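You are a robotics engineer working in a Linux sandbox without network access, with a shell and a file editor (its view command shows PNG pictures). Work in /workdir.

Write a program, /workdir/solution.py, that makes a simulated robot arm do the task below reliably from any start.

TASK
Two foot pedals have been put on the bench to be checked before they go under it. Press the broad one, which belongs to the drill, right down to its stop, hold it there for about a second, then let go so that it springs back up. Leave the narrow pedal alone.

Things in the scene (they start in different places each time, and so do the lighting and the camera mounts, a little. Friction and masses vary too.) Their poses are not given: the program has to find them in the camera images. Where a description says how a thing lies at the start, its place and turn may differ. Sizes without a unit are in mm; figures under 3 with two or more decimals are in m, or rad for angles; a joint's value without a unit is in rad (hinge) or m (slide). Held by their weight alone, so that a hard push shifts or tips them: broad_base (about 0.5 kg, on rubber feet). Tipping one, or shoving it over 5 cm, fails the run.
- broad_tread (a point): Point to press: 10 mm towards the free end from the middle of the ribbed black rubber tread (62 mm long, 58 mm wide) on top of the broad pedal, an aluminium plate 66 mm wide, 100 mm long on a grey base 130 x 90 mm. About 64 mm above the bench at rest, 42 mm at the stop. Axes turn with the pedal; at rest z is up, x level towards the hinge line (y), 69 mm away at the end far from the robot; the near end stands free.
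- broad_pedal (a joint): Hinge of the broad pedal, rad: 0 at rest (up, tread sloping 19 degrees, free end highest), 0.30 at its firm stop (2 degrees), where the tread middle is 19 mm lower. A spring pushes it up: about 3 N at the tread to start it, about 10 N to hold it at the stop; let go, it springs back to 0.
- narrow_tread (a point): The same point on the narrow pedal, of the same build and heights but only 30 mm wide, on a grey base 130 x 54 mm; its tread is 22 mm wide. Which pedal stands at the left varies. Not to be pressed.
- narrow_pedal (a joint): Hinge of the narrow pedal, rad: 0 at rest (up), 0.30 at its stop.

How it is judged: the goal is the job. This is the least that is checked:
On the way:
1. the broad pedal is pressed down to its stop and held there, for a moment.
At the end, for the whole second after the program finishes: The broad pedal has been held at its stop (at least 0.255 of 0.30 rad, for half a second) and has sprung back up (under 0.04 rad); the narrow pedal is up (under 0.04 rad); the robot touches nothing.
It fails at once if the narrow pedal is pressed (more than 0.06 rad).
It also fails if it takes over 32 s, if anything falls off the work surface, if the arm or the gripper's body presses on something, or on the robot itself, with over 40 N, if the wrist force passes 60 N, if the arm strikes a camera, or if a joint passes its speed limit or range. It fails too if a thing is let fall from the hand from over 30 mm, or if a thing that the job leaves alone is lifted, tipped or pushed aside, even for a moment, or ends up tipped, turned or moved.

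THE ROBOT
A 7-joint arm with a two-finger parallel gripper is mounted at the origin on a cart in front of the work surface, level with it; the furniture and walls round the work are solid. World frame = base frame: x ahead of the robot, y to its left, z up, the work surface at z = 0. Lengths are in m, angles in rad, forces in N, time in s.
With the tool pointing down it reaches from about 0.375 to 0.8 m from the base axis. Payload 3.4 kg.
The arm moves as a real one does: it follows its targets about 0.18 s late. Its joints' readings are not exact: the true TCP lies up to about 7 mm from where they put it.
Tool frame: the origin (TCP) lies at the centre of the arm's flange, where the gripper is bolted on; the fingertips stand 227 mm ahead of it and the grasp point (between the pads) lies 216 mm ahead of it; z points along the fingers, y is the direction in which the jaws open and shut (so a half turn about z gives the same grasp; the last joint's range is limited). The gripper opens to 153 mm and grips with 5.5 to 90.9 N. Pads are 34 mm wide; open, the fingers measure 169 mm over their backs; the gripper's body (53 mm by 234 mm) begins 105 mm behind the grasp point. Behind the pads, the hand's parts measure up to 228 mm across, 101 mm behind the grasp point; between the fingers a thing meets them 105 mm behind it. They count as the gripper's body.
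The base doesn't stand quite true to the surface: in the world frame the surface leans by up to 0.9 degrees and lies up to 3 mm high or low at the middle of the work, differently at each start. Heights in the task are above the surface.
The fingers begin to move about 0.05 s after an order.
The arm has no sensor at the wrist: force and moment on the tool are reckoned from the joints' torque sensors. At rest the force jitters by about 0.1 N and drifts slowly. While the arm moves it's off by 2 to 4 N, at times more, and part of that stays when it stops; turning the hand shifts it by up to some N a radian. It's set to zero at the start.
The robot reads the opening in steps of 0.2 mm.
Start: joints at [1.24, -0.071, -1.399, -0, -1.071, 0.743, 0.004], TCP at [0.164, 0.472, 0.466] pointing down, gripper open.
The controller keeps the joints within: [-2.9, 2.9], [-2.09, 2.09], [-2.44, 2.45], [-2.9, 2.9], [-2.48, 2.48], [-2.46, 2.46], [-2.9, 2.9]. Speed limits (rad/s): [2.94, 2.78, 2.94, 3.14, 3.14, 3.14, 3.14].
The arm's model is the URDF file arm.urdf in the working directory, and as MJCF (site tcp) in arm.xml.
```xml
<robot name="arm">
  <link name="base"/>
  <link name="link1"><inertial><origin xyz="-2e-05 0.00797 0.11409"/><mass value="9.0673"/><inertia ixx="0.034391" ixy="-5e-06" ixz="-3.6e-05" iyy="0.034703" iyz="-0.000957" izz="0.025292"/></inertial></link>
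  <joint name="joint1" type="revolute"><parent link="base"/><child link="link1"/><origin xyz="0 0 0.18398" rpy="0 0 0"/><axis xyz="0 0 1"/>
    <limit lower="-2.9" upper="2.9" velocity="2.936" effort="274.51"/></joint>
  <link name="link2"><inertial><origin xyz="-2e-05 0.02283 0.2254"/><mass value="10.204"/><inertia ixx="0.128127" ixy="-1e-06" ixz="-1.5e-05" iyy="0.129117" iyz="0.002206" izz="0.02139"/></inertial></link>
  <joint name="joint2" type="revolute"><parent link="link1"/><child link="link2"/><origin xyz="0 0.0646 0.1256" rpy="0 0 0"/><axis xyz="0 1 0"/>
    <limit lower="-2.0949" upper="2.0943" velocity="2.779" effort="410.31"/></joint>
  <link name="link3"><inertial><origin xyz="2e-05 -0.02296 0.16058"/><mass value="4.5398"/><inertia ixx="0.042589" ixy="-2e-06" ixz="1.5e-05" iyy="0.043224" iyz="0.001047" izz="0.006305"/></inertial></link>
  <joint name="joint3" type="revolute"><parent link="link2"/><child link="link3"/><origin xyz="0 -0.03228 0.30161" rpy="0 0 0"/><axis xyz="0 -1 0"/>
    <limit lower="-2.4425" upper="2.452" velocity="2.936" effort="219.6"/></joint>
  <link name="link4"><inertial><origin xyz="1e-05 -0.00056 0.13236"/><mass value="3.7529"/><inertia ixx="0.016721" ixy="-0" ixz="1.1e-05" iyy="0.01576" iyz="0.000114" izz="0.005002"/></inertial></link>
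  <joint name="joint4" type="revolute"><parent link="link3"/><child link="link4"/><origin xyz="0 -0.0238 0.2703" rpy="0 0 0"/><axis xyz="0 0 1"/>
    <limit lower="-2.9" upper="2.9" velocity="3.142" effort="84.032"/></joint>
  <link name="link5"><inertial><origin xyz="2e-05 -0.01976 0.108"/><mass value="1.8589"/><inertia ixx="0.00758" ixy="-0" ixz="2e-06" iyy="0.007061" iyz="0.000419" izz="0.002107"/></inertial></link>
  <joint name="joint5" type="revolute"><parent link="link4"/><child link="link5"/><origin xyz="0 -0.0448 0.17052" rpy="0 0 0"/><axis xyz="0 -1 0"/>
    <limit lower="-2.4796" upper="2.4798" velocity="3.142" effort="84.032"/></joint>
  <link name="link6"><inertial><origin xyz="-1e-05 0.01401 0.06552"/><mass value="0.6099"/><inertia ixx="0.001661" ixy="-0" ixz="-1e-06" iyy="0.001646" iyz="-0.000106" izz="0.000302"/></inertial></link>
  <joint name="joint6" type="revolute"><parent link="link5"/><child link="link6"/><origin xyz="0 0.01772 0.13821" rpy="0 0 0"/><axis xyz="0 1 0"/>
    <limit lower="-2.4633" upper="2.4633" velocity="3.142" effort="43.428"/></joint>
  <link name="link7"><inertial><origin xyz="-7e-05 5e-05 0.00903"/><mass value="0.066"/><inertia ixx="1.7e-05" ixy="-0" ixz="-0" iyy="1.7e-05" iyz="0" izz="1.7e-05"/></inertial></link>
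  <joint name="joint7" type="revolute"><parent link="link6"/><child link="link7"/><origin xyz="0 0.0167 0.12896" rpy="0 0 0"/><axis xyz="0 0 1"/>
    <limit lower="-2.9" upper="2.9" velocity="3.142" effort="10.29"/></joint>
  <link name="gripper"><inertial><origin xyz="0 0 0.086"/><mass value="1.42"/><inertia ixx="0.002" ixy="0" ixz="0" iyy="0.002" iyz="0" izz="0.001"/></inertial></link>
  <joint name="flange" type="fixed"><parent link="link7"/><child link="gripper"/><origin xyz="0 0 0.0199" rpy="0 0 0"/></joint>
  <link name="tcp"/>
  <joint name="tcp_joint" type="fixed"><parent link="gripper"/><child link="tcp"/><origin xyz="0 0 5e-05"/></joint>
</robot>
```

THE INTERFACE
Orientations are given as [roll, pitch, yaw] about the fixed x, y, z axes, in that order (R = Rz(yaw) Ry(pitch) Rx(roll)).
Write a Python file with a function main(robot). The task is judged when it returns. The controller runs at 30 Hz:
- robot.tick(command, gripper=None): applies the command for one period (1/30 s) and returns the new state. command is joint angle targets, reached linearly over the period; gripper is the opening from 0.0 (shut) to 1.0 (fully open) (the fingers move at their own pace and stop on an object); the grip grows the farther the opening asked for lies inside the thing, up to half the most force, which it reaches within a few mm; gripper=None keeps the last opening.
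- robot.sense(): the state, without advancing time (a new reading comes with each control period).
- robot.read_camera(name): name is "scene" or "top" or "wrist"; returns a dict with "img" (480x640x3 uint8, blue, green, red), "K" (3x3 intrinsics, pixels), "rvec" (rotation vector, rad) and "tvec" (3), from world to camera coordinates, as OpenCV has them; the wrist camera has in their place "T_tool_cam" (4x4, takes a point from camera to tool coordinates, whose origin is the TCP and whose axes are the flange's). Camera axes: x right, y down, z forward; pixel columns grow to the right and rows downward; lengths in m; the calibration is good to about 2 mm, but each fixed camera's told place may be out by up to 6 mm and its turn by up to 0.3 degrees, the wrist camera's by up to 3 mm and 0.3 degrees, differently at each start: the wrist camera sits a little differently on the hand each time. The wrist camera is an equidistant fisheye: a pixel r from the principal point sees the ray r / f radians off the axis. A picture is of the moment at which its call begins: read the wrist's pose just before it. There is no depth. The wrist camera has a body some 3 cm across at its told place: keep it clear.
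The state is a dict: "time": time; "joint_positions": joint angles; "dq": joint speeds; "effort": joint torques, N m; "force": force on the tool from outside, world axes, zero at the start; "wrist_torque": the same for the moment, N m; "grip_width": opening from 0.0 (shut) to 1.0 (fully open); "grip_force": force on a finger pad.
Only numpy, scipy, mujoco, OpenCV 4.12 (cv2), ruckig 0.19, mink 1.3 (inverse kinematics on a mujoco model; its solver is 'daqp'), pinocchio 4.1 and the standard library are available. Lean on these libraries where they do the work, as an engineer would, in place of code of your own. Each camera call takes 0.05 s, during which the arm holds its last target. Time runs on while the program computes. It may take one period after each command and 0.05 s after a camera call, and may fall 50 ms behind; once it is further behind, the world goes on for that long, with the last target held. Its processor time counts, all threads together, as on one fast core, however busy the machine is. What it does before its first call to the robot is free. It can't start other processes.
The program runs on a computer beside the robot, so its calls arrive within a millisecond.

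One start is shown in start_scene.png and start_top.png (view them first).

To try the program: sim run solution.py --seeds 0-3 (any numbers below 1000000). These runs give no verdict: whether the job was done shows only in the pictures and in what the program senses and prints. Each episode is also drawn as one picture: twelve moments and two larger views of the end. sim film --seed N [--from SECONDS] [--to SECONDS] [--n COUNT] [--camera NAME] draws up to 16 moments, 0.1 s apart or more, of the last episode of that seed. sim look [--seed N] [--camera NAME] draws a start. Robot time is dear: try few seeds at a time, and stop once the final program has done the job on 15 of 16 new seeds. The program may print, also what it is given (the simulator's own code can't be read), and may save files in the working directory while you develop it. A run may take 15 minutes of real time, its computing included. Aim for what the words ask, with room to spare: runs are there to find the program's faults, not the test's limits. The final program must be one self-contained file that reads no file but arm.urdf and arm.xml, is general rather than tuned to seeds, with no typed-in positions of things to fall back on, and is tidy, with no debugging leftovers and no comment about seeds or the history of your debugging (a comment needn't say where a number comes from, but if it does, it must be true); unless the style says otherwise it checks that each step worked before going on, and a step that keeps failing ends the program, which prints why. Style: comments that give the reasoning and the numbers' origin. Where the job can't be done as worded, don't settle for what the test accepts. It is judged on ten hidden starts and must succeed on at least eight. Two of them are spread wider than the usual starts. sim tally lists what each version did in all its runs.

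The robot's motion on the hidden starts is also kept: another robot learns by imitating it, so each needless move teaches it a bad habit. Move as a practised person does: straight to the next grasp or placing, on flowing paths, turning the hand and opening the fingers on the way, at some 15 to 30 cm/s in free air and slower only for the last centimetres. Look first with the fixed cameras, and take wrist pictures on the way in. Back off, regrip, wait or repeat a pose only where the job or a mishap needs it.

View /workdir/start_scene.png

View /workdir/start_top.png

```bash
cd /workdir; ls -la; cat arm.xml; sim --help; nproc
```

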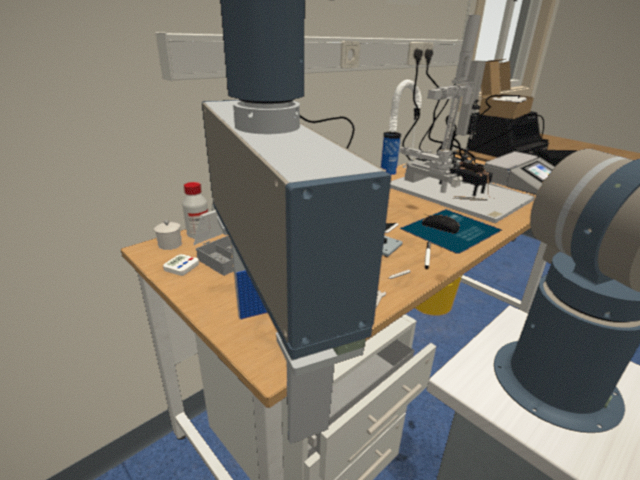

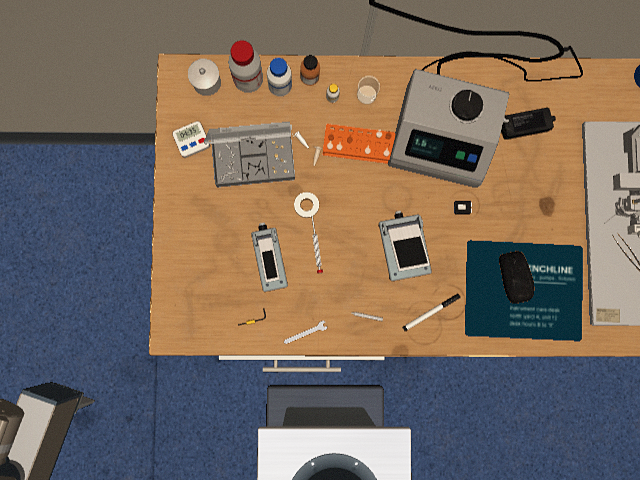

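```text
total 1040
drwxr-xr-x  3 agent agent   4096 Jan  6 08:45 .
drwxr-xr-x 23 root  root    4096 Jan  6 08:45 ..
-rw-r--r--  1 agent agent   3486 Jan  1  1970 arm.urdf
-rw-r--r--  1 agent agent   2421 Jan  1  1970 arm.xml
drwxr-xr-x  2 agent agent   4096 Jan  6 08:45 pics
-rw-r--r--  1 agent agent 497172 Jan  1  1970 start_scene.png
-rw-r--r--  1 agent agent 543357 Jan  1  1970 start_top.png
<mujoco model="arm">
  <compiler angle="radian" eulerseq="XYZ"/>
  <worldbody>
    <body name="link1" pos="0 0 0.18398" euler="0 0 0">
      <joint name="joint1" axis="0 0 1" range="-2.9 2.9" armature="11.5"/>
      <inertial pos="-2e-05 0.00797 0.11409" mass="9.0673" fullinertia="0.034391 0.034703 0.025292 -5e-06 -3.6e-05 -0.000957"/>
      <body name="link2" pos="0 0.0646 0.1256" euler="0 0 0">
        <joint name="joint2" axis="0 1 0" range="-2.0949 2.0943" armature="19.7"/>
        <inertial pos="-2e-05 0.02283 0.2254" mass="10.204" fullinertia="0.128127 0.129117 0.02139 -1e-06 -1.5e-05 0.002206"/>
        <body name="link3" pos="0 -0.03228 0.30161" euler="0 0 0">
          <joint name="joint3" axis="0 -1 0" range="-2.4425 2.452" armature="10.8"/>
          <inertial pos="2e-05 -0.02296 0.16058" mass="4.5398" fullinertia="0.042589 0.043224 0.006305 -2e-06 1.5e-05 0.001047"/>
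          <body name="link4" pos="0 -0.0238 0.2703" euler="0 0 0">
            <joint name="joint4" axis="0 0 1" range="-2.9 2.9" armature="1.33"/>
            <inertial pos="1e-05 -0.00056 0.13236" mass="3.7529" fullinertia="0.016721 0.01576 0.005002 -0 1.1e-05 0.000114"/>
            <body name="link5" pos="0 -0.0448 0.17052" euler="0 0 0">
              <joint name="joint5" axis="0 -1 0" range="-2.4796 2.4798" armature="0.683"/>
              <inertial pos="2e-05 -0.01976 0.108" mass="1.8589" fullinertia="0.00758 0.007061 0.002107 -0 2e-06 0.000419"/>
              <body name="link6" pos="0 0.01772 0.13821" euler="0 0 0">
                <joint name="joint6" axis="0 1 0" range="-2.4633 2.4633" armature="0.244"/>
                <inertial pos="-1e-05 0.01401 0.06552" mass="0.6099" fullinertia="0.001661 0.001646 0.000302 -0 -1e-06 -0.000106"/>
                <body name="link7" pos="0 0.0167 0.12896" euler="0 0 0">
                  <joint name="joint7" axis="0 0 1" range="-2.9 2.9" armature="0.0309"/>
                  <inertial pos="-7e-05 5e-05 0.00903" mass="0.066" fullinertia="1.7e-05 1.7e-05 1.7e-05 -0 -0 0"/>
                  <body name="gripper" pos="0 0 0.0199" euler="0 0 0">
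                    <inertial pos="0 0 0.086" mass="1.42" diaginertia="0.002 0.002 0.001"/>
                    <site name="tcp" pos="0 0 5e-05"/>
                  </body>
                </body>
              </body>
            </body>
          </body>
        </body>
      </body>
    </body>
  </worldbody>
</mujoco>usage: sim [-h] {run,look,film,tally} ...

positional arguments:
  {run,look,film,tally}

options:
  -h, --help            show this help message and exit
4
```

```bash
cd /workdir; sim run --help; sim look --help; sim film --help; for s in 1 2 3 4 5 6; do sim look --seed $s --camera top; done; sim look --seed 1 --camera wrist; ls pics
```

```text
usage: sim run [-h] [--seeds SEEDS] [--film] program

positional arguments:
  program

options:
  -h, --help     show this help message and exit
  --seeds SEEDS
  --film
usage: sim look [-h] [--seed SEED] [--camera CAMERA]

options:
  -h, --help       show this help message and exit
  --seed SEED
  --camera CAMERA
usage: sim film [-h] [--seed SEED] [--from START] [--to STOP] [--n N]
                [--camera CAMERA]

options:
  -h, --help       show this help message and exit
  --seed SEED
  --from START
  --to STOP
  --n N
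  --camera CAMERA
picture: /workdir/pics/look_1.png
picture: /workdir/pics/look_2.png
picture: /workdir/pics/look_3.png
picture: /workdir/pics/look_4.png
picture: /workdir/pics/look_5.png
picture: /workdir/pics/look_6.png
picture: /workdir/pics/look_7.png
look_1.png
look_2.png
look_3.png
look_4.png
look_5.png
look_6.png
look_7.png
```

```bash
cd /workdir; python3 -c "
import cv2,numpy as np
I=[cv2.imread(f'pics/look_{i}.png') for i in range(1,7)]
print(I[0].shape)
cv2.imwrite('m.png',np.vstack([np.hstack(I[i:i+2]) for i in (0,2,4)]))"
```

View /workdir/m.png

View /workdir/pics/look_7.png

```text
(480, 640, 3)
```

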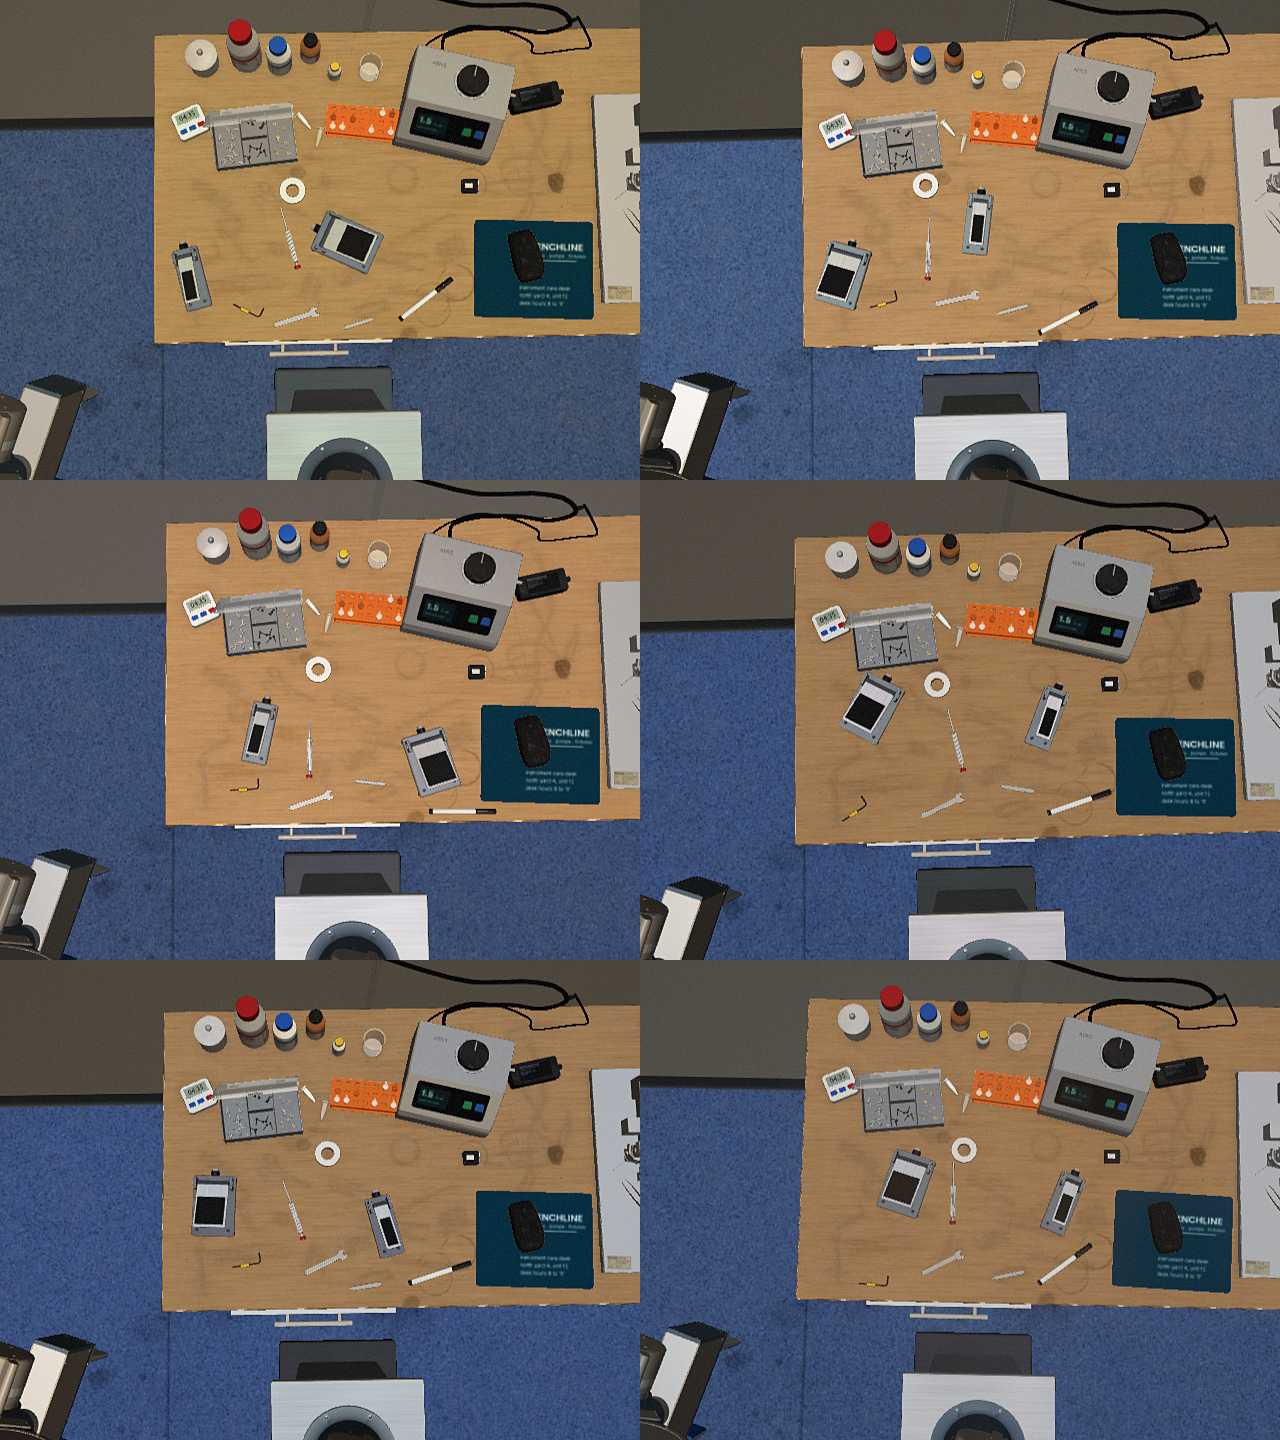

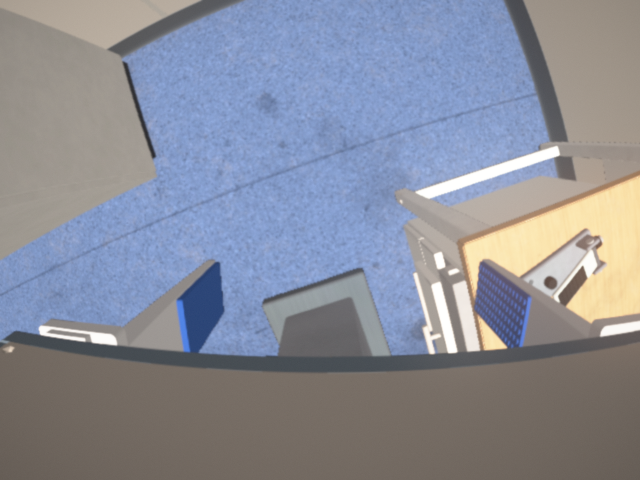

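```bash
cd /workdir; mkdir -p data; cat > probe.py <<'E'
import pickle, numpy as np, time, os
def main(robot):
    s=robot.sense()
    d={n:robot.read_camera(n) for n in ('top','scene','wrist')}
    d['s']=s
    pickle.dump(d,open(f'data/p_{time.time_ns()}.pkl','wb'))
    print(s)
    for n in ('top','scene','wrist'): print(n,{k:np.round(v,4).tolist() for k,v in d[n].items() if k!='img'})
E
sim run probe.py --seeds 1-4; ls data pics
```

```text
seed 1: ran (1.45 s)
  peaks (forces smoothed over 0.04 s; joint_speed as a share of its limit): {'wrist_N': 0.03, 'joint_speed': 0.0}
  printed:
    {'time': 0.0, 'joint_positions': array([ 1.23970939e+00, -7.04729956e-02, -1.39952215e+00,  7.50174020e-05,
           -1.07123351e+00,  7.42790224e-01,  3.69290202e-03]), 'dq': array([-0.00307925, -0.00015164,  0.00390648,  0.00283629,  0.00199009,
            0.00253343,  0.0014641 ]), 'effort': array([-4.87158375e-01, -3.71872573e+01,  4.12328522e+01, -1.89964277e+00,
            3.21492292e+00,  3.75410518e-02,  3.42084080e-03]), 'force': array([0., 0., 0.]), 'wrist_torque': array([ 0.0049158 , -0.01124712,  0.00332757]), 'grip_force': 0.0, 'grip_width': 0.9995552648790058}
    top {'K': [[665.6587, 0.0, 317.4508], [0.0, 665.6587, 247.1442], [0.0, 0.0, 1.0]], 'rvec': [2.1737, -2.2154, 0.0726], 'tvec': [0.0631, 0.4858, 1.3645]}
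    scene {'K': [[393.5161, 0.0, 319.0717], [0.0, 393.5161, 243.3247], [0.0, 0.0, 1.0]], 'rvec': [0.9551, -2.2149, 1.3046], 'tvec': [0.4131, 0.2292, 0.6722]}
    wrist {'K': [[378.3951, 0.0, 328.9175], [0.0, 378.3951, 242.6952], [0.0, 0.0, 1.0]], 'T_tool_cam': [[0.0017, 0.9739, 0.2268, -0.0742], [-1.0, 0.0017, 0.0004, 0.0144], [-0.0, -0.2268, 0.9739, 0.0194], [0.0, 0.0, 0.0, 1.0]]}
seed 2: ran (1.45 s)
  peaks (forces smoothed over 0.04 s; joint_speed as a share of its limit): {'wrist_N': 0.02, 'joint_speed': 0.0}
  printed:
    {'time': 0.0, 'joint_positions': array([ 1.23972471e+00, -7.04638814e-02, -1.39860308e+00,  8.42207840e-05,
           -1.07125139e+00,  7.42795291e-01,  3.70412736e-03]), 'dq': array([ 0.00225142,  0.00114683,  0.00235452, -0.00265397,  0.00104337,
            0.00044924,  0.00060645]), 'effort': array([ 4.81712934e-02, -3.81363350e+01,  4.32700901e+01, -1.41378370e+00,
            3.11110169e+00,  9.54230827e-02, -6.56583528e-04]), 'force': array([0., 0., 0.]), 'wrist_torque': array([ 0.00123803,  0.00645886, -0.00351774]), 'grip_force': 0.0, 'grip_width': 0.9995552648790058}
    top {'K': [[665.6587, 0.0, 317.4508], [0.0, 665.6587, 247.1442], [0.0, 0.0, 1.0]], 'rvec': [2.1326, -2.1978, 0.0877], 'tvec': [0.0742, 0.5024, 1.3745]}
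    scene {'K': [[393.5161, 0.0, 319.0717], [0.0, 393.5161, 243.3247], [0.0, 0.0, 1.0]], 'rvec': [0.9322, -2.225, 1.2989], 'tvec': [0.3754, 0.2216, 0.6798]}
    wrist {'K': [[378.3951, 0.0, 328.9175], [0.0, 378.3951, 242.6952], [0.0, 0.0, 1.0]], 'T_tool_cam': [[0.0017, 0.9739, 0.2268, -0.0742], [-1.0, 0.0017, 0.0004, 0.0144], [-0.0, -0.2268, 0.9739, 0.0194], [0.0, 0.0, 0.0, 1.0]]}
seed 3: ran (1.45 s)
  peaks (forces smoothed over 0.04 s; joint_speed as a share of its limit): {'wrist_N': 0.04, 'joint_speed': 0.0}
  printed:
    {'time': 0.0, 'joint_positions': array([ 1.23970194e+00, -7.04676204e-02, -1.39861977e+00,  7.40732393e-05,
           -1.07121094e+00,  7.42773464e-01,  3.70958869e-03]), 'dq': array([ 0.00049908,  0.00201455, -0.00074193, -0.00207309, -0.00021018,
           -0.00274153,  0.00034174]), 'effort': array([ 5.44082838e-01, -3.80275573e+01,  4.32667281e+01, -1.30711286e+00,
            3.12278433e+00,  8.82262030e-02,  4.18530348e-03]), 'force': array([0., 0., 0.]), 'wrist_torque': array([-0.00327168, -0.00454822, -0.00695502]), 'grip_force': 0.0, 'grip_width': 0.9995552648790058}
    top {'K': [[665.6587, 0.0, 317.4508], [0.0, 665.6587, 247.1442], [0.0, 0.0, 1.0]], 'rvec': [2.1557, -2.1835, 0.0941], 'tvec': [0.0648, 0.4986, 1.3675]}
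    scene {'K': [[393.5161, 0.0, 319.0717], [0.0, 393.5161, 243.3247], [0.0, 0.0, 1.0]], 'rvec': [0.9578, -2.196, 1.3215], 'tvec': [0.3897, 0.2331, 0.6747]}
    wrist {'K': [[378.3951, 0.0, 328.9175], [0.0, 378.3951, 242.6952], [0.0, 0.0, 1.0]], 'T_tool_cam': [[0.0017, 0.9739, 0.2268, -0.0742], [-1.0, 0.0017, 0.0004, 0.0144], [-0.0, -0.2268, 0.9739, 0.0194], [0.0, 0.0, 0.0, 1.0]]}
seed 4: ran (1.45 s)
  peaks (forces smoothed over 0.04 s; joint_speed as a share of its limit): {'wrist_N': 0.03, 'joint_speed': 0.0}
  printed:
    {'time': 0.0, 'joint_positions': array([ 1.23971110e+00, -7.04725338e-02, -1.39951628e+00,  9.96172698e-05,
           -1.07122980e+00,  7.42780863e-01,  3.67312848e-03]), 'dq': array([-0.0010044 , -0.00169381, -0.00096301,  0.00080354,  0.00040525,
           -0.0004793 ,  0.00010547]), 'effort': array([-3.41032380e-01, -3.71625342e+01,  4.12284269e+01, -1.46144590e+00,
            3.21447349e+00,  3.91275693e-02, -1.53216378e-03]), 'force': array([0., 0., 0.]), 'wrist_torque': array([ 0.01291837, -0.00927851,  0.01387286]), 'grip_force': 0.0, 'grip_width': 0.9995552648790058}
    top {'K': [[665.6587, 0.0, 317.4508], [0.0, 665.6587, 247.1442], [0.0, 0.0, 1.0]], 'rvec': [2.144, -2.2136, 0.1087], 'tvec': [0.0685, 0.5245, 1.3482]}
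    scene {'K': [[393.5161, 0.0, 319.0717], [0.0, 393.5161, 243.3247], [0.0, 0.0, 1.0]], 'rvec': [0.9499, -2.2417, 1.3108], 'tvec': [0.3961, 0.236, 0.7023]}
    wrist {'K': [[378.3951, 0.0, 328.9175], [0.0, 378.3951, 242.6952], [0.0, 0.0, 1.0]], 'T_tool_cam': [[0.0017, 0.9739, 0.2268, -0.0742], [-1.0, 0.0017, 0.0004, 0.0144], [-0.0, -0.2268, 0.9739, 0.0194], [0.0, 0.0, 0.0, 1.0]]}
4 run
data:
p_1799225284966837917.pkl
p_1799225285038049643.pkl
p_1799225285126031228.pkl
p_1799225285249088140.pkl

pics:
look_1.png
look_2.png
look_3.png
look_4.png
look_5.png
look_6.png
look_7.png
```

```bash
cd /workdir; cat > v.py <<'E'
import pickle,glob,cv2,numpy as np,mujoco
out=[]
ctr=[(347,241),(203,275),(431,281),(232,228)]
for f,c in zip(sorted(glob.glob('data/p_*')),ctr):
    d=pickle.load(open(f,'rb')); t=d['top']
    im=t['img'][c[1]-50:c[1]+50,c[0]-50:c[0]+50]
    out.append(cv2.resize(im,None,fx=6,fy=6,interpolation=cv2.INTER_CUBIC))
    for n in('top','scene'):
        R=cv2.Rodrigues(d[n]['rvec'])[0]; print(n,-R.T@d[n]['tvec'].ravel())
cv2.imwrite('m.png',np.vstack([np.hstack(out[:2]),np.hstack(out[2:])]))
m=mujoco.MjModel.from_xml_path('arm.xml');D=mujoco.MjData(m);D.qpos[:]=d['s']['joint_positions'];mujoco.mj_kinematics(m,D)
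print(D.site_xpos,D.site_xmat.reshape(3,3).round(3), D.xpos)
E
python3 v.py
```

View /workdir/m.png

```text
top [0.37057735 0.0406648  1.41711927]
scene [-0.0879747   0.60423725  0.52849658]
top [0.40530949 0.06408496 1.39046879]
scene [-0.05926278  0.62883016  0.52542613]
top [0.36855901 0.04889923 1.40881255]
scene [-0.08483578  0.61912916  0.52053481]
top [0.40215595 0.06581265 1.38971147]
scene [-0.06626311  0.63429648  0.54689144]
[[0.16422765 0.47212964 0.46512413]] [[-0.329 -0.944 -0.001]
 [-0.944  0.329 -0.001]
 [ 0.001  0.    -1.   ]] [[ 0.          0.          0.        ]
 [ 0.          0.          0.18398   ]
 [-0.06109158  0.02099949  0.30958   ]
 [-0.03746841 -0.00957797  0.61044136]
 [ 0.07035014  0.23087196  0.67515242]
 [ 0.16653632  0.3728795   0.71597136]
 [ 0.18010518  0.46690252  0.61403236]
 [ 0.16423895  0.47215659  0.48507411]
 [ 0.16422768  0.4721297   0.46517413]]
```

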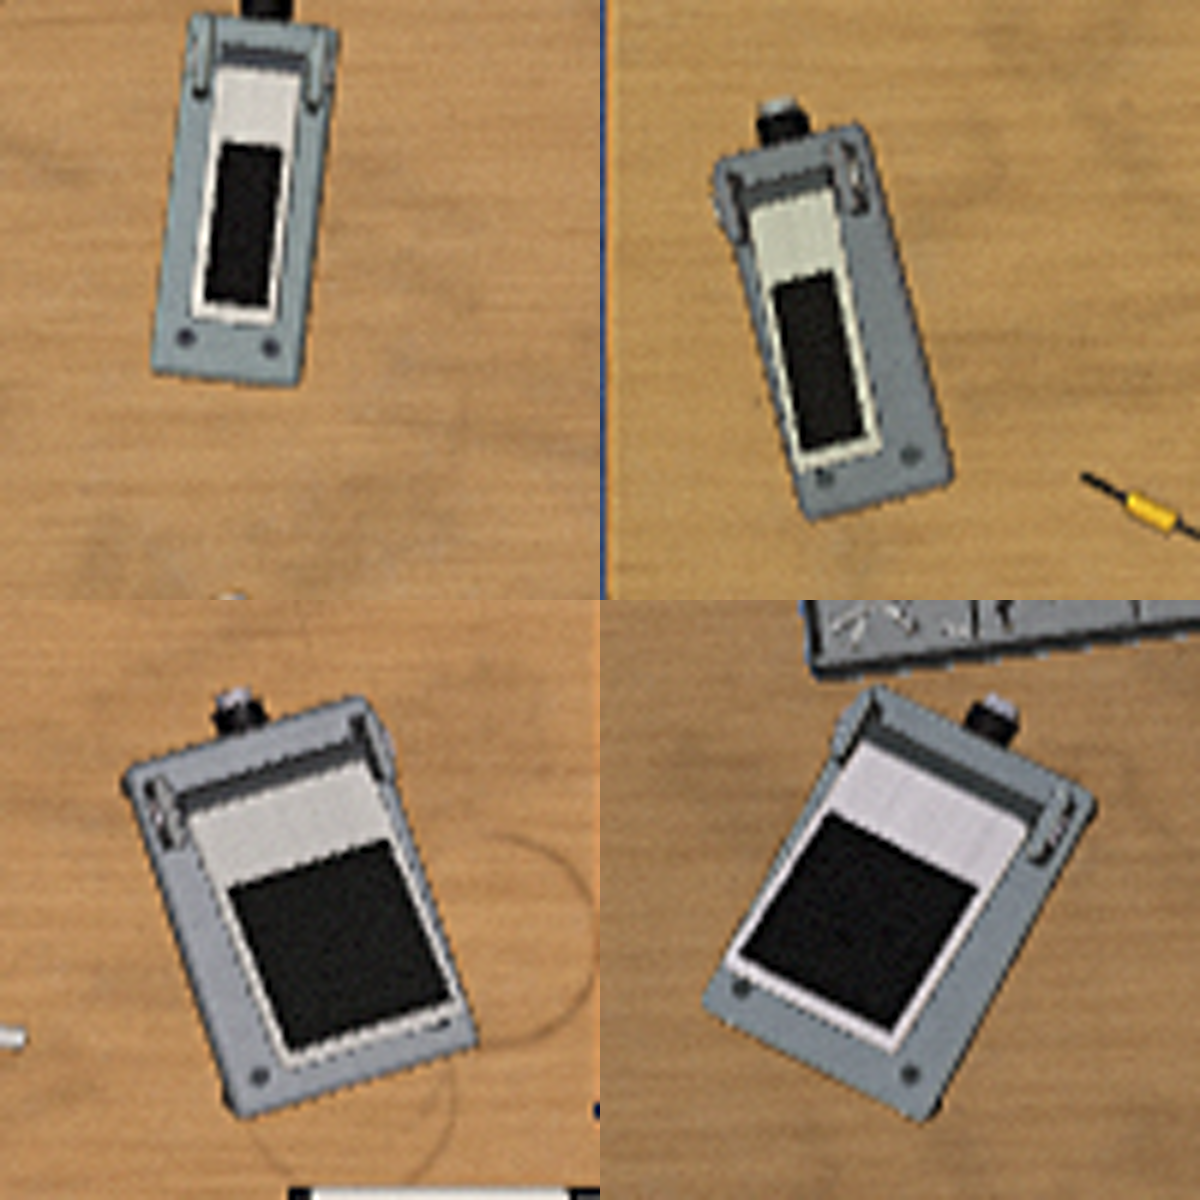

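```bash
cd /workdir; cat > solution.py <<'E'
"""Press the broad foot pedal to its stop, hold it for a second, and let it spring back.

The top camera finds the pedal. The hand shuts and turns while it flies one curve that ends
straight above the tread; a wrist picture taken on the way corrects the end of that curve.
The fingertips then follow the tread's arc about the hinge until they feel the stop.
"""
from dataclasses import dataclass, replace

import cv2
import mink
import mujoco
import numpy as np
import ruckig
from scipy.optimize import least_squares
from scipy.spatial.transform import Rotation

DT = 1 / 30
UP = np.array([0.0, 0.0, 1.0])

# The pedal, from the task's description.
TREAD_LENGTH, TREAD_WIDTH = 0.062, 0.058
REST_SLOPE = np.radians(19)
STOP_ANGLE = 0.30
POINT_HEIGHT = 0.064            # the point to press, at rest
POINT_FROM_MIDDLE = 0.010
# From that point to the hinge line. The 69 mm is given; the 34 mm is what makes a turn of
# 0.30 rad lower the point by the given 22 mm.
POINT_TO_HINGE = np.array([0.069, 0.0, -0.034])

# The hand, from the robot's description.
TIP_LENGTH = 0.227
PAD_HALF_WIDTH = 0.017


class Failure(Exception):
    """A step did not work; the message says why."""


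@dataclass(frozen=True)
class Pedal:
    point: np.ndarray           # the point to press when the pedal is up, world frame
    yaw: float                  # heading from the free end to the hinge

    def to_world(self, uv, angle=0.0):
        """World places of tread points (u from its middle to the hinge, v across)."""
        u, v = np.moveaxis(np.asarray(uv, float), -1, 0)
        u = u + POINT_FROM_MIDDLE
        local = np.stack([u * np.cos(REST_SLOPE), v, -u * np.sin(REST_SLOPE)], -1)
        tilt = Rotation.from_euler("y", -angle).as_matrix()
        local = (local - POINT_TO_HINGE) @ tilt.T + POINT_TO_HINGE
        return self.point + local @ Rotation.from_euler("z", self.yaw).as_matrix().T


class View:
    """A picture together with the mapping between its pixels and the world."""

    def __init__(self, shot, world_from_tool=None):
        self.grey = cv2.cvtColor(shot["img"], cv2.COLOR_BGR2GRAY).astype(np.float32)
        self.K = np.asarray(shot["K"])
        self.fisheye = "T_tool_cam" in shot
        if self.fisheye:
            T = np.linalg.inv(world_from_tool @ np.asarray(shot["T_tool_cam"]))
            self.R, self.t = T[:3, :3], T[:3, 3]
        else:
            self.R = cv2.Rodrigues(np.asarray(shot["rvec"], float))[0]
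            self.t = np.ravel(shot["tvec"])

    def project(self, points):
        p = points @ self.R.T + self.t
        if self.fisheye:
            r = np.maximum(np.hypot(p[..., 0], p[..., 1]), 1e-9)
            scale = np.arctan2(r, p[..., 2]) / r
        else:
            scale = 1 / p[..., 2]
        return p[..., :2] * scale[..., None] * np.diag(self.K)[:2] + self.K[:2, 2]

    def sample(self, points):
        """Grey levels at a two-dimensional array of world points."""
        pixels = self.project(points).astype(np.float32)
        return cv2.remap(self.grey, pixels, None, cv2.INTER_LINEAR,
                         borderMode=cv2.BORDER_REPLICATE)

    def on_plane(self, pixels, height):
        """Where a fixed camera's pixels meet a level plane."""
        rays = np.c_[pixels, np.ones(len(pixels))] @ np.linalg.inv(self.K).T @ self.R
        eye = -self.R.T @ self.t
        return eye + rays * ((height - eye[2]) / rays[:, 2:])


def grid(u, v):
    return np.stack(np.meshgrid(u, v, indexing="ij"), -1)


# The plate (100 x 66 mm) as seen from above, in 2 mm steps: 1 for aluminium, 0 for rubber.
# The tread lies at the free end, so the bare strip tells on which side the hinge is.
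PLATE_UV = grid(np.arange(-0.032, 0.058, 0.002), np.arange(-0.032, 0.033, 0.002))
PLATE_LOOK = np.any(np.abs(PLATE_UV) > [TREAD_LENGTH / 2, TREAD_WIDTH / 2], -1).astype(np.float32)


def likeness(view, pedal):
    """Correlation of the picture with the broad pedal's plate at this pose."""
    seen = view.sample(pedal.to_world(PLATE_UV))
    return float(cv2.matchTemplate(seen, PLATE_LOOK, cv2.TM_CCOEFF_NORMED)[0, 0])


def tread_edges(view, pedal, search):
    """Find the tread's outline within `search` of where this pose puts it.

    Returns outline points and outward normals in tread coordinates and the pixels at which
    they were found. Stretches without a step from rubber to aluminium are left out.
    """
    along = np.linspace(-0.8, 0.8, 12)
    normals = np.repeat([[1.0, 0], [-1, 0], [0, 1], [0, -1]], len(along), axis=0)
    tangents = np.abs(normals[:, ::-1]) * np.tile(along, 4)[:, None]
    outline = (normals + tangents) * [TREAD_LENGTH / 2, TREAD_WIDTH / 2]
    offsets = np.linspace(-search, search, 41)
    profiles = view.sample(pedal.to_world(outline[:, None] + offsets[:, None] * normals[:, None]))
    level = (np.median(profiles[:, 0]) + np.median(profiles.max(1))) / 2
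    first = np.argmax(profiles > level, axis=1)
    rows = np.flatnonzero(first > 0)
    dark, bright = profiles[rows, first[rows] - 1], profiles[rows, first[rows]]
    shift = offsets[first[rows]] - (bright - level) / (bright - dark) * (offsets[1] - offsets[0])
    found = outline[rows] + shift[:, None] * normals[rows]
    return outline[rows], normals[rows], view.project(pedal.to_world(found))


def edge_errors(view, pedal, edges, angle=0.0):
    """Pixels by which the found edges lie outside the outline of the tread at this pose."""
    outline, normals, pixels = edges
    ends = view.project(pedal.to_world([outline, outline + 0.001 * normals[:, ::-1] * [1, -1]], angle))
    tangent, gap = ends[1] - ends[0], pixels - ends[0]
    return (tangent[:, 0] * gap[:, 1] - tangent[:, 1] * gap[:, 0]) / np.linalg.norm(tangent, axis=1)


def fit_tread(view, pedal, free_height):
    """Fit the pose to the tread's outline. Returns it with the share of the outline that agrees."""
    def moved(x):
        return Pedal(pedal.point + [x[0], x[1], x[3] if free_height else 0.0], pedal.yaw + x[2])

    for search in (0.008, 0.005):
        edges = tread_edges(view, pedal, search)
        if len(edges[0]) < 24:
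            return pedal, 0.0
        fit = least_squares(lambda x: edge_errors(view, moved(x), edges), np.zeros(3 + free_height),
                            loss="soft_l1", f_scale=0.4, x_scale="jac", max_nfev=8)
        pedal = moved(fit.x)
    return pedal, np.sum(np.abs(fit.fun) < 1.0) / 48


def find_broad_pedal(view):
    """Search a fixed camera's picture for a black patch of the broad tread's size on a plate."""
    middle_height = POINT_HEIGHT - POINT_FROM_MIDDLE * np.sin(REST_SLOPE)
    candidates = []
    # Several thresholds, since the lighting varies.
    for level in (35, 55, 80):
        dark = cv2.morphologyEx((view.grey < level).astype(np.uint8), cv2.MORPH_OPEN, np.ones((3, 3)))
        for contour in cv2.findContours(dark, cv2.RETR_LIST, cv2.CHAIN_APPROX_SIMPLE)[0]:
            if cv2.contourArea(contour) < 100:
                continue
            border = view.on_plane(contour[:, 0], middle_height)[:, :2]
            centre, size, turn = cv2.minAreaRect((1000 * border).astype(np.float32))
            # About 58 mm square; the narrow tread, 22 mm wide, is far outside these bounds.
            if min(size) < 42 or max(size) > 75:
                continue
            for yaw in np.radians(turn + np.array([-180, -90, 0, 90])):
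                pedal = Pedal(np.array([0.0, 0.0, POINT_HEIGHT]), yaw)
                shift = np.r_[np.array(centre) / 1000 - pedal.to_world([0, 0])[:2], 0]
                pedal = replace(pedal, point=pedal.point + shift)
                candidates.append((likeness(view, pedal), pedal))
    if not candidates:
        return None
    pedal, agreement = fit_tread(view, max(candidates, key=lambda c: c[0])[1], free_height=False)
    print('DBG top', sorted([round(c[0],2) for c in candidates])[::-1][:8], agreement, likeness(view,pedal))
    return pedal if agreement > 0.7 and likeness(view, pedal) > 0.7 else None
E
cat > t.py <<'E'
import pickle,glob,cv2,numpy as np,time
from solution import *
for f in sorted(glob.glob('data/p_*')):
    d=pickle.load(open(f,'rb')); t=time.process_time(); v=View(d['top']); p=find_broad_pedal(v); print(p,time.process_time()-t)
    print(p.to_world([-0.01,0],0.3)-p.point, p.to_world([0,0],0.3)-p.to_world([0,0]))
    print(edge_errors(v,p,tread_edges(v,p,.005)).round(1))
for f in ['start_top.png']+[f'pics/look_{i}.png' for i in (5,6)]:
    s=dict(d['top']); s['img']=cv2.imread(f); print(find_broad_pedal(View(s)))
E
python3 t.py
```

```text
DBG top [0.98, 0.98, 0.98, 0.91, 0.91, 0.91, 0.87, 0.87] 1.0 0.9847685098648071
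Pedal(point=array([0.43075345, 0.31166319, 0.064     ]), yaw=np.float64(-0.30846989745885456)) 0.02379727900000006
[-0.00663711  0.00211486 -0.02190945] [-0.00612277  0.00195097 -0.01896985]
[ 0.1  0.2  0.1 -0.2 -0.1 -0.1  0.1  0.  -0.2  0.1 -0.2  0.1 -0.1  0.
  0.1  0.1  0.1 -0.1 -0.1 -0.2  0.1  0.1  0.   0.   0.1 -0.3 -0.1 -0.
  0.  -0.2 -0.2 -0.1 -0.1  0.1 -0.3 -0.1 -0.2 -0.1 -0.3 -0.  -0.  -0.1
 -0.2 -0.1 -0.1 -0.2  0.2 -0.1]
DBG top [0.98, 0.97, 0.97, 0.95, 0.95, 0.95, 0.92, 0.92] 1.0 0.9818612337112427
Pedal(point=array([ 0.48780205, -0.02936052,  0.064     ]), yaw=np.float64(1.1315410379135906)) 0.02374570999999992
[-0.00296236 -0.00630462 -0.02190945] [-0.00273279 -0.00581605 -0.01896985]
[-0.2  0.1  0.2  0.1 -0.1 -0.1 -0.   0.2  0.1 -0.  -0.1 -0.   0.   0.
 -0.1  0.   0.1  0.  -0.1 -0.1  0.   0.2  0.1 -0.2  0.1  0.3 -0.1  0.1
  0.3  0.4  0.1  0.2 -0.1  0.1  0.3  0.3 -0.   0.3  0.1 -0.   0.2 -0.
  0.3  0.1  0.2  0.2  0.   0.3]
DBG top [0.98, 0.98, 0.97, 0.94, 0.93, 0.93, 0.91, 0.91] 1.0 0.9836318492889404
Pedal(point=array([ 0.40110799, -0.18486413,  0.064     ]), yaw=np.float64(0.29174987777518946)) 0.028831620000000058
[-0.00667154 -0.00200359 -0.02190945] [-0.00615453 -0.00184833 -0.01896985]
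[ 0.  -0.  -0.  -0.1  0.1  0.  -0.1  0.2 -0.1 -0.   0.1 -0.1 -0.1  0.1
 -0.  -0.   0.   0.   0.1 -0.  -0.1  0.1 -0.1 -0.2 -0.  -0.1 -0.1  0.1
 -0.  -0.  -0.   0.2 -0.1  0.1 -0.1  0.1 -0.1 -0.1  0.1  0.1  0.   0.
 -0.1 -0.  -0.  -0.1  0.   0.1]
DBG top [0.98, 0.98, 0.97, 0.9, 0.89, 0.89, 0.84, 0.82] 1.0 0.9824882745742798
Pedal(point=array([0.55302138, 0.24163332, 0.064     ]), yaw=np.float64(-0.5096673368328903)) 0.031220830000000088
[-0.00608059  0.00339857 -0.02190945] [-0.00560938  0.0031352  -0.01896985]
[ 0.1  0.1  0.1  0.2  0.2  0.2  0.1  0.1  0.   0.1  0.1  0.1  0.2  0.2
  0.2  0.2  0.1  0.1  0.1  0.   0.  -0.   0.   0.2  0.1  0.2  0.2 -0.
  0.1  0.1  0.1 -0.1 -0.1  0.1  0.2  0.2  0.2  0.1  0.1  0.2  0.1  0.
  0.1  0.  -0.  -0.   0.   0.1]
DBG top [0.94, 0.94, 0.93, 0.9, 0.89, 0.88, 0.82, 0.81] 1.0 0.9444055557250977
Pedal(point=array([ 0.49866878, -0.13419232,  0.064     ]), yaw=np.float64(0.15654339301697454))
DBG top [0.93, 0.93, 0.91, 0.88, 0.84, 0.84, 0.76, 0.76] 1.0 0.936129629611969
Pedal(point=array([0.51476026, 0.268782  , 0.064     ]), yaw=np.float64(-0.055388918003822084))
DBG top [0.96, 0.95, 0.88, 0.87, 0.79, 0.77, 0.77, 0.76] 1.0 0.9570697546005249
Pedal(point=array([0.55819926, 0.16693249, 0.064     ]), yaw=np.float64(-0.35144843147249394))
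```

```bash
cd /workdir; python3 - <<'E'
s=open('solution.py').read()
s=s.replace('''        self.grey = cv2.cvtColor(shot["img"], cv2.COLOR_BGR2GRAY).astype(np.float32)
''','''        # The weakest colour channel is high only for white and grey, which sets the
        # aluminium apart from the wooden bench as well as from the rubber.
        blue, green, red = cv2.split(shot["img"])
        self.grey = cv2.min(cv2.min(blue, green), red).astype(np.float32)
''')
s=s.replace("for level in (35, 55, 80)","for level in (25, 40, 60)")
s=s.replace("import ruckig\n","import ruckig\nimport pickle, time #DBG\n")
s+='''

def find_in_close_up(view, guess):
    """Find the tread again in a wrist picture, near the place where the top camera put it."""
    # The top camera (6 mm, and 0.3 degrees over 1.4 m), the arm (7 mm) and the wrist camera
    # (3 mm) can disagree by about 25 mm, so the plate is slid 30 mm each way.
    steps, pitch = 15, 0.002
    rows, columns = PLATE_LOOK.shape
    uv = PLATE_UV[0, 0] + pitch * grid(np.arange(-steps, rows + steps), np.arange(-steps, columns + steps))
    scores = cv2.matchTemplate(view.sample(guess.to_world(uv)), PLATE_LOOK, cv2.TM_CCOEFF_NORMED)
    slide = pitch * (np.array(np.unravel_index(scores.argmax(), scores.shape)) - steps)
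    pedal = replace(guess, point=guess.to_world(slide - [POINT_FROM_MIDDLE, 0]))
    pedal, agreement = fit_tread(view, pedal, free_height=True)
    print('DBG wrist', scores.max(), agreement, pedal.point-guess.point, pedal.yaw-guess.yaw)
    return pedal if agreement > 0.6 and abs(pedal.point[2] - POINT_HEIGHT) < 0.02 else None


class Arm:
    """Steers the midpoint of the fingertips with the hand pointing down."""

    def __init__(self, robot):
        self.robot = robot
        self.model = mujoco.MjModel.from_xml_path("arm.xml")
        self.measured = mink.Configuration(self.model)
        self.commanded = mink.Configuration(self.model)
        self.hand_task = mink.FrameTask("tcp", "site", position_cost=1.0, orientation_cost=0.5)
        # A weak pull towards the start's bend of the arm settles the seventh degree of
        # freedom; the base and the last joint turn freely.
        self.posture_task = mink.PostureTask(self.model, cost=[0, 2e-3, 2e-3, 1e-2, 2e-3, 2e-3, 0])
        self.limits = [mink.ConfigurationLimit(self.model, min_distance_from_limits=0.05),
                       mink.VelocityLimit(self.model, {f"joint{i}": 2.0 for i in range(1, 8)})]
        self.state = robot.sense()
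        self.commanded.update(self.state["joint_positions"])
        self.posture_task.set_target_from_configuration(self.commanded)
        flange = self.flange()
        self.target = self.tip()
        # The hand's heading is the side on which its camera sits, the tool's -x.
        self.yaw = np.arctan2(-flange[1, 0], -flange[0, 0])
        self.log=[];self.shots=[] #DBG

    def flange(self):
        self.measured.update(self.state["joint_positions"])
        return self.measured.get_transform_frame_to_world("tcp", "site").as_matrix()

    def tip(self):
        return (self.flange() @ [0, 0, TIP_LENGTH, 1])[:3]

    def step(self, target, yaw=None, gripper=None):
        """Command one control period."""
        self.target, self.yaw = target, self.yaw if yaw is None else yaw
        self.hand_task.set_target(mink.SE3.from_rotation_and_translation(
            mink.SO3.from_rpy_radians(0, np.pi, self.yaw), target + TIP_LENGTH * UP))
        for _ in range(2):
            velocity = mink.solve_ik(self.commanded, [self.hand_task, self.posture_task], DT / 2,
                                     "daqp", damping=1e-4, limits=self.limits)
            self.commanded.integrate_inplace(velocity, DT / 2)
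        if np.linalg.norm(self.hand_task.compute_error(self.commanded)[:3]) > 0.01:
            raise Failure("the arm cannot follow the path to the pedal")
        self.state = self.robot.tick(self.commanded.q, gripper)
        self.log.append((self.state,target.copy(),self.tip(),self.commanded.q)) #DBG

    def wrist_view(self):
        self.state = self.robot.sense()
        flange = self.flange()
        shot = self.robot.read_camera("wrist")
        self.shots.append((shot,flange,self.state['time'])) #DBG
        return View(shot, flange)


def profile(distance, top_speed, acceleration, start_speed=0.0, end_speed=0.0):
    """Jerk-limited progress along a path, one value for each control period."""
    request = ruckig.InputParameter(1)
    request.current_position, request.current_velocity = [0.0], [start_speed]
    request.target_position, request.target_velocity = [distance], [end_speed]
    request.max_velocity, request.max_acceleration = [top_speed], [acceleration]
    request.max_jerk = [6 * acceleration]
    motion = ruckig.Trajectory(1)
    ruckig.Ruckig(1).calculate(request, motion)
    times = np.linspace(0, motion.duration, int(np.ceil(motion.duration / DT)) + 1)[1:]
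    return np.array([motion.at_time(t)[0][0] for t in times])


def ease(x):
    x = np.clip(x, 0, 1)
    return x * x * (3 - 2 * x)


def tip_place(pedal, angle):
    """Where the fingertips' midpoint goes to hold the pedal at this angle.

    The jaws lie along the hinge line. The tread rises towards its free end, so the tips touch
    with the edge on that side: this edge goes on the point to press.
    """
    heading = np.array([np.cos(pedal.yaw), np.sin(pedal.yaw), 0.0])
    return pedal.to_world([-POINT_FROM_MIDDLE, 0], angle) + PAD_HALF_WIDTH * heading
'''
open('solution.py','w').write(s)
E
python3 t.py | grep -A1 DBG | grep -v '^--'
cat solution.py > exp.py; cat >> exp.py <<'E'

def main(robot):
    arm=Arm(robot)
    top=robot.read_camera('top')
    pedal=find_broad_pedal(View(top)); p0=pedal
    try:
        start=arm.target; y0=arm.yaw; end=tip_place(pedal,0)+0.02*UP
        c=np.array([start,start+(end-start)*[.6,.6,0],[end[0],end[1],start[2]],end])
        u=np.linspace(0,1,200)[:,None]
        curve=(1-u)**3*c[0]+3*u*(1-u)**2*c[1]+3*u*u*(1-u)*c[2]+u**3*c[3]
        L=np.r_[0,np.cumsum(np.linalg.norm(np.diff(curve,axis=0),axis=1))]
        looks=[0.2,0.14,0.09,0.05]
        for s in profile(L[-1],0.28,0.6):
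            p=np.array([np.interp(s,L,curve[:,i]) for i in range(3)])
            arm.step(p,y0+(pedal.yaw-y0)*ease(s/(L[-1]-0.06)),1-ease(s/(0.7*L[-1])))
            if looks and L[-1]-s<looks[0]:
                looks.pop(0); arm.wrist_view()
        for i in range(15): arm.step(end)
        v=arm.wrist_view()
        for sh,fl,t in arm.shots:
            r=find_in_close_up(View(sh,fl),p0)
        pedal=r or pedal
        e2=tip_place(pedal,0)+0.015*UP
        for i in range(15): arm.step(end+(e2-end)*ease((i+1)/15))
        for i in range(10): arm.step(e2)
        f0=arm.state['force'][2]
        d=-0.015
        while d<0.035 and arm.state['force'][2]-f0<18:
            d+=(0.03 if d<0.012 else 0.005)*DT
            arm.step(tip_place(pedal,max(d,0)/0.022*0.3)-min(d,0)*UP)
        for i in range(30): arm.step(arm.target)
        arm.wrist_view()
        while d>-0.005:
            d-=0.04*DT
            arm.step(tip_place(pedal,max(d,0)/0.022*0.3)-min(d,0)*UP)
        a=arm.target
        for s in profile(0.08,0.2,0.6,0.04): arm.step(a+s*UP)
        for i in range(8): arm.step(arm.target)
        arm.wrist_view()
    finally:
        pickle.dump(dict(log=arm.log,shots=arm.shots,top=top,p0=(p0.point,p0.yaw),p=(pedal.point,pedal.yaw)),open(f'data/e_{p0.point[1]:.3f}.pkl','wb'))
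E
cat > ik.py <<'E'
from solution import *
class R:
    q=np.array([1.24,-0.071,-1.399,0,-1.071,0.743,0.004])
    def sense(s): return dict(joint_positions=s.q,time=0)
    def tick(s,q,g): s.q=q.copy(); return s.sense()
for x,y,yw in [(.36,-.35,.5),(.36,-.35,-1.3),(.37,0,1.3),(.65,-.35,1.3),(.68,.35,-1.3),(.38,.35,1.3),(.5,0,0),(.5,-.2,-1.57)]:
    arm=Arm(R());pedal=Pedal(np.array([x,y,.064]),yw)
    start=arm.target; y0=arm.yaw; end=tip_place(pedal,0.3)
    c=np.array([start,start+(end-start)*[.6,.6,0],[end[0],end[1],start[2]],end])
    u=np.linspace(0,1,200)[:,None]
    curve=(1-u)**3*c[0]+3*u*(1-u)**2*c[1]+3*u*u*(1-u)*c[2]+u**3*c[3]
    L=np.r_[0,np.cumsum(np.linalg.norm(np.diff(curve,axis=0),axis=1))]
    t=time.process_time()
    for s in profile(L[-1],0.28,0.6):
        arm.step(np.array([np.interp(s,L,curve[:,i]) for i in range(3)]),y0+(pedal.yaw-y0)*ease(s/(L[-1]-0.06)))
    Q=np.array([l[3] for l in arm.log])
    print((x,y,yw),len(Q),round((time.process_time()-t)/len(Q),4),'err',max(np.linalg.norm(l[1]-l[2]) for l in arm.log).round(4),'rmin',np.hypot(curve[:,0],curve[:,1]).min().round(3),'\n',Q[-1].round(2),Q.min(0).round(2),(np.abs(np.diff(Q,axis=0)).max(0)*30).round(2))
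E
python3 ik.py
```

```text
DBG top [0.98, 0.98, 0.96, 0.86, 0.84, 0.84, 0.84, 0.83] 1.0 0.9844078421592712
Pedal(point=array([0.4307465 , 0.31165949, 0.064     ]), yaw=np.float64(-0.3082971133402153)) 0.04539510000000002
DBG top [0.97, 0.97, 0.89, 0.89, 0.88, 0.88, 0.84, 0.84] 1.0 0.9827653169631958
Pedal(point=array([ 0.48780408, -0.02936001,  0.064     ]), yaw=np.float64(1.1320023625111306)) 0.022496859999999952
DBG top [0.98, 0.95, 0.88, 0.87, 0.86, 0.86, 0.82, 0.81] 1.0 0.9835301041603088
Pedal(point=array([ 0.401108  , -0.18486333,  0.064     ]), yaw=np.float64(0.2917726493644722)) 0.022933800000000004
DBG top [0.98, 0.97, 0.97, 0.81, 0.8, 0.79, 0.79, 0.78] 1.0 0.9820036888122559
Pedal(point=array([0.55301484, 0.24163884, 0.064     ]), yaw=np.float64(-0.5098111657833233)) 0.026742330000000036
DBG top [0.95, 0.94, 0.79, 0.79, 0.78, 0.77, 0.77, 0.76] 1.0 0.9464579224586487
Pedal(point=array([ 0.498659  , -0.13419767,  0.064     ]), yaw=np.float64(0.15667211590660565))
DBG top [0.93, 0.93, 0.92, 0.79, 0.78, 0.77, 0.76, 0.76] 1.0 0.9351570010185242
Pedal(point=array([0.5147587 , 0.26877629, 0.064     ]), yaw=np.float64(-0.05534787790853137))
DBG top [0.95, 0.95, 0.79, 0.77, 0.77, 0.76, 0.75, 0.75] 1.0 0.9562993049621582
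Pedal(point=array([0.5582036 , 0.16693228, 0.064     ]), yaw=np.float64(-0.3513406859556776))
(0.36, -0.35, 0.5) 119 0.0005 err 0.0 rmin 0.274 
 [-0.75  0.02 -1.71  0.   -0.94  0.47 -1.25] [-0.75 -0.73 -1.86 -0.   -1.43  0.47 -1.25] [1.02 0.62 0.47 0.   0.36 0.23 0.66]
(0.36, -0.35, -1.3) 120 0.0002 err 0.0 rmin 0.269 
 [-0.78  0.04 -1.69  0.   -0.94  0.48  0.52] [-0.78 -0.74 -1.86 -0.   -1.44  0.48 -0.04] [1.04 0.62 0.48 0.   0.36 0.22 0.34]
(0.37, 0, 1.3) 85 0.0002 err 0.0 rmin 0.344 
 [ 0.03 -0.39 -2.05  0.   -1.12  0.35 -1.27] [ 0.03 -0.53 -2.05 -0.   -1.3   0.35 -1.27] [0.79 0.5  0.4  0.   0.26 0.34 0.84]
(0.65, -0.35, 1.3) 130 0.0002 err 0.0 rmin 0.384 
 [-0.48  0.7  -0.94 -0.   -0.68  0.83 -1.78] [-0.48 -0.4  -1.66 -0.   -1.24  0.65 -1.78] [0.73 0.65 0.52 0.   0.33 0.19 0.75]
(0.68, 0.35, -1.3) 88 0.0002 err 0.0 rmin 0.5 
 [ 0.46  0.79 -0.82 -0.   -0.63  0.9   1.76] [ 0.46 -0.07 -1.4  -0.   -1.07  0.74 -0.04] [0.52 0.57 0.47 0.   0.32 0.23 1.45]
(0.38, 0.35, 1.3) 60 0.0002 err 0.0 rmin 0.495 
 [ 0.76  0.08 -1.65  0.   -0.92  0.49 -0.54] [ 0.76 -0.09 -1.65 -0.   -1.08  0.49 -0.54] [0.56 0.19 0.35 0.   0.2  0.35 0.63]
(0.5, 0, 0) 93 0.0002 err 0.0 rmin 0.411 
 [ 0.    0.04 -1.69  0.   -0.94  0.47  0.  ] [ 0.   -0.33 -1.69 -0.   -1.2   0.47 -0.11] [0.67 0.37 0.29 0.   0.26 0.28 0.23]
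(0.5, -0.2, -1.57) 111 0.0002 err 0.0 rmin 0.356 
 [-0.39  0.13 -1.6   0.   -0.9   0.51  1.18] [-0.39 -0.49 -1.72 -0.   -1.28  0.51 -0.04] [0.78 0.51 0.38 0.   0.3  0.23 0.73]
```

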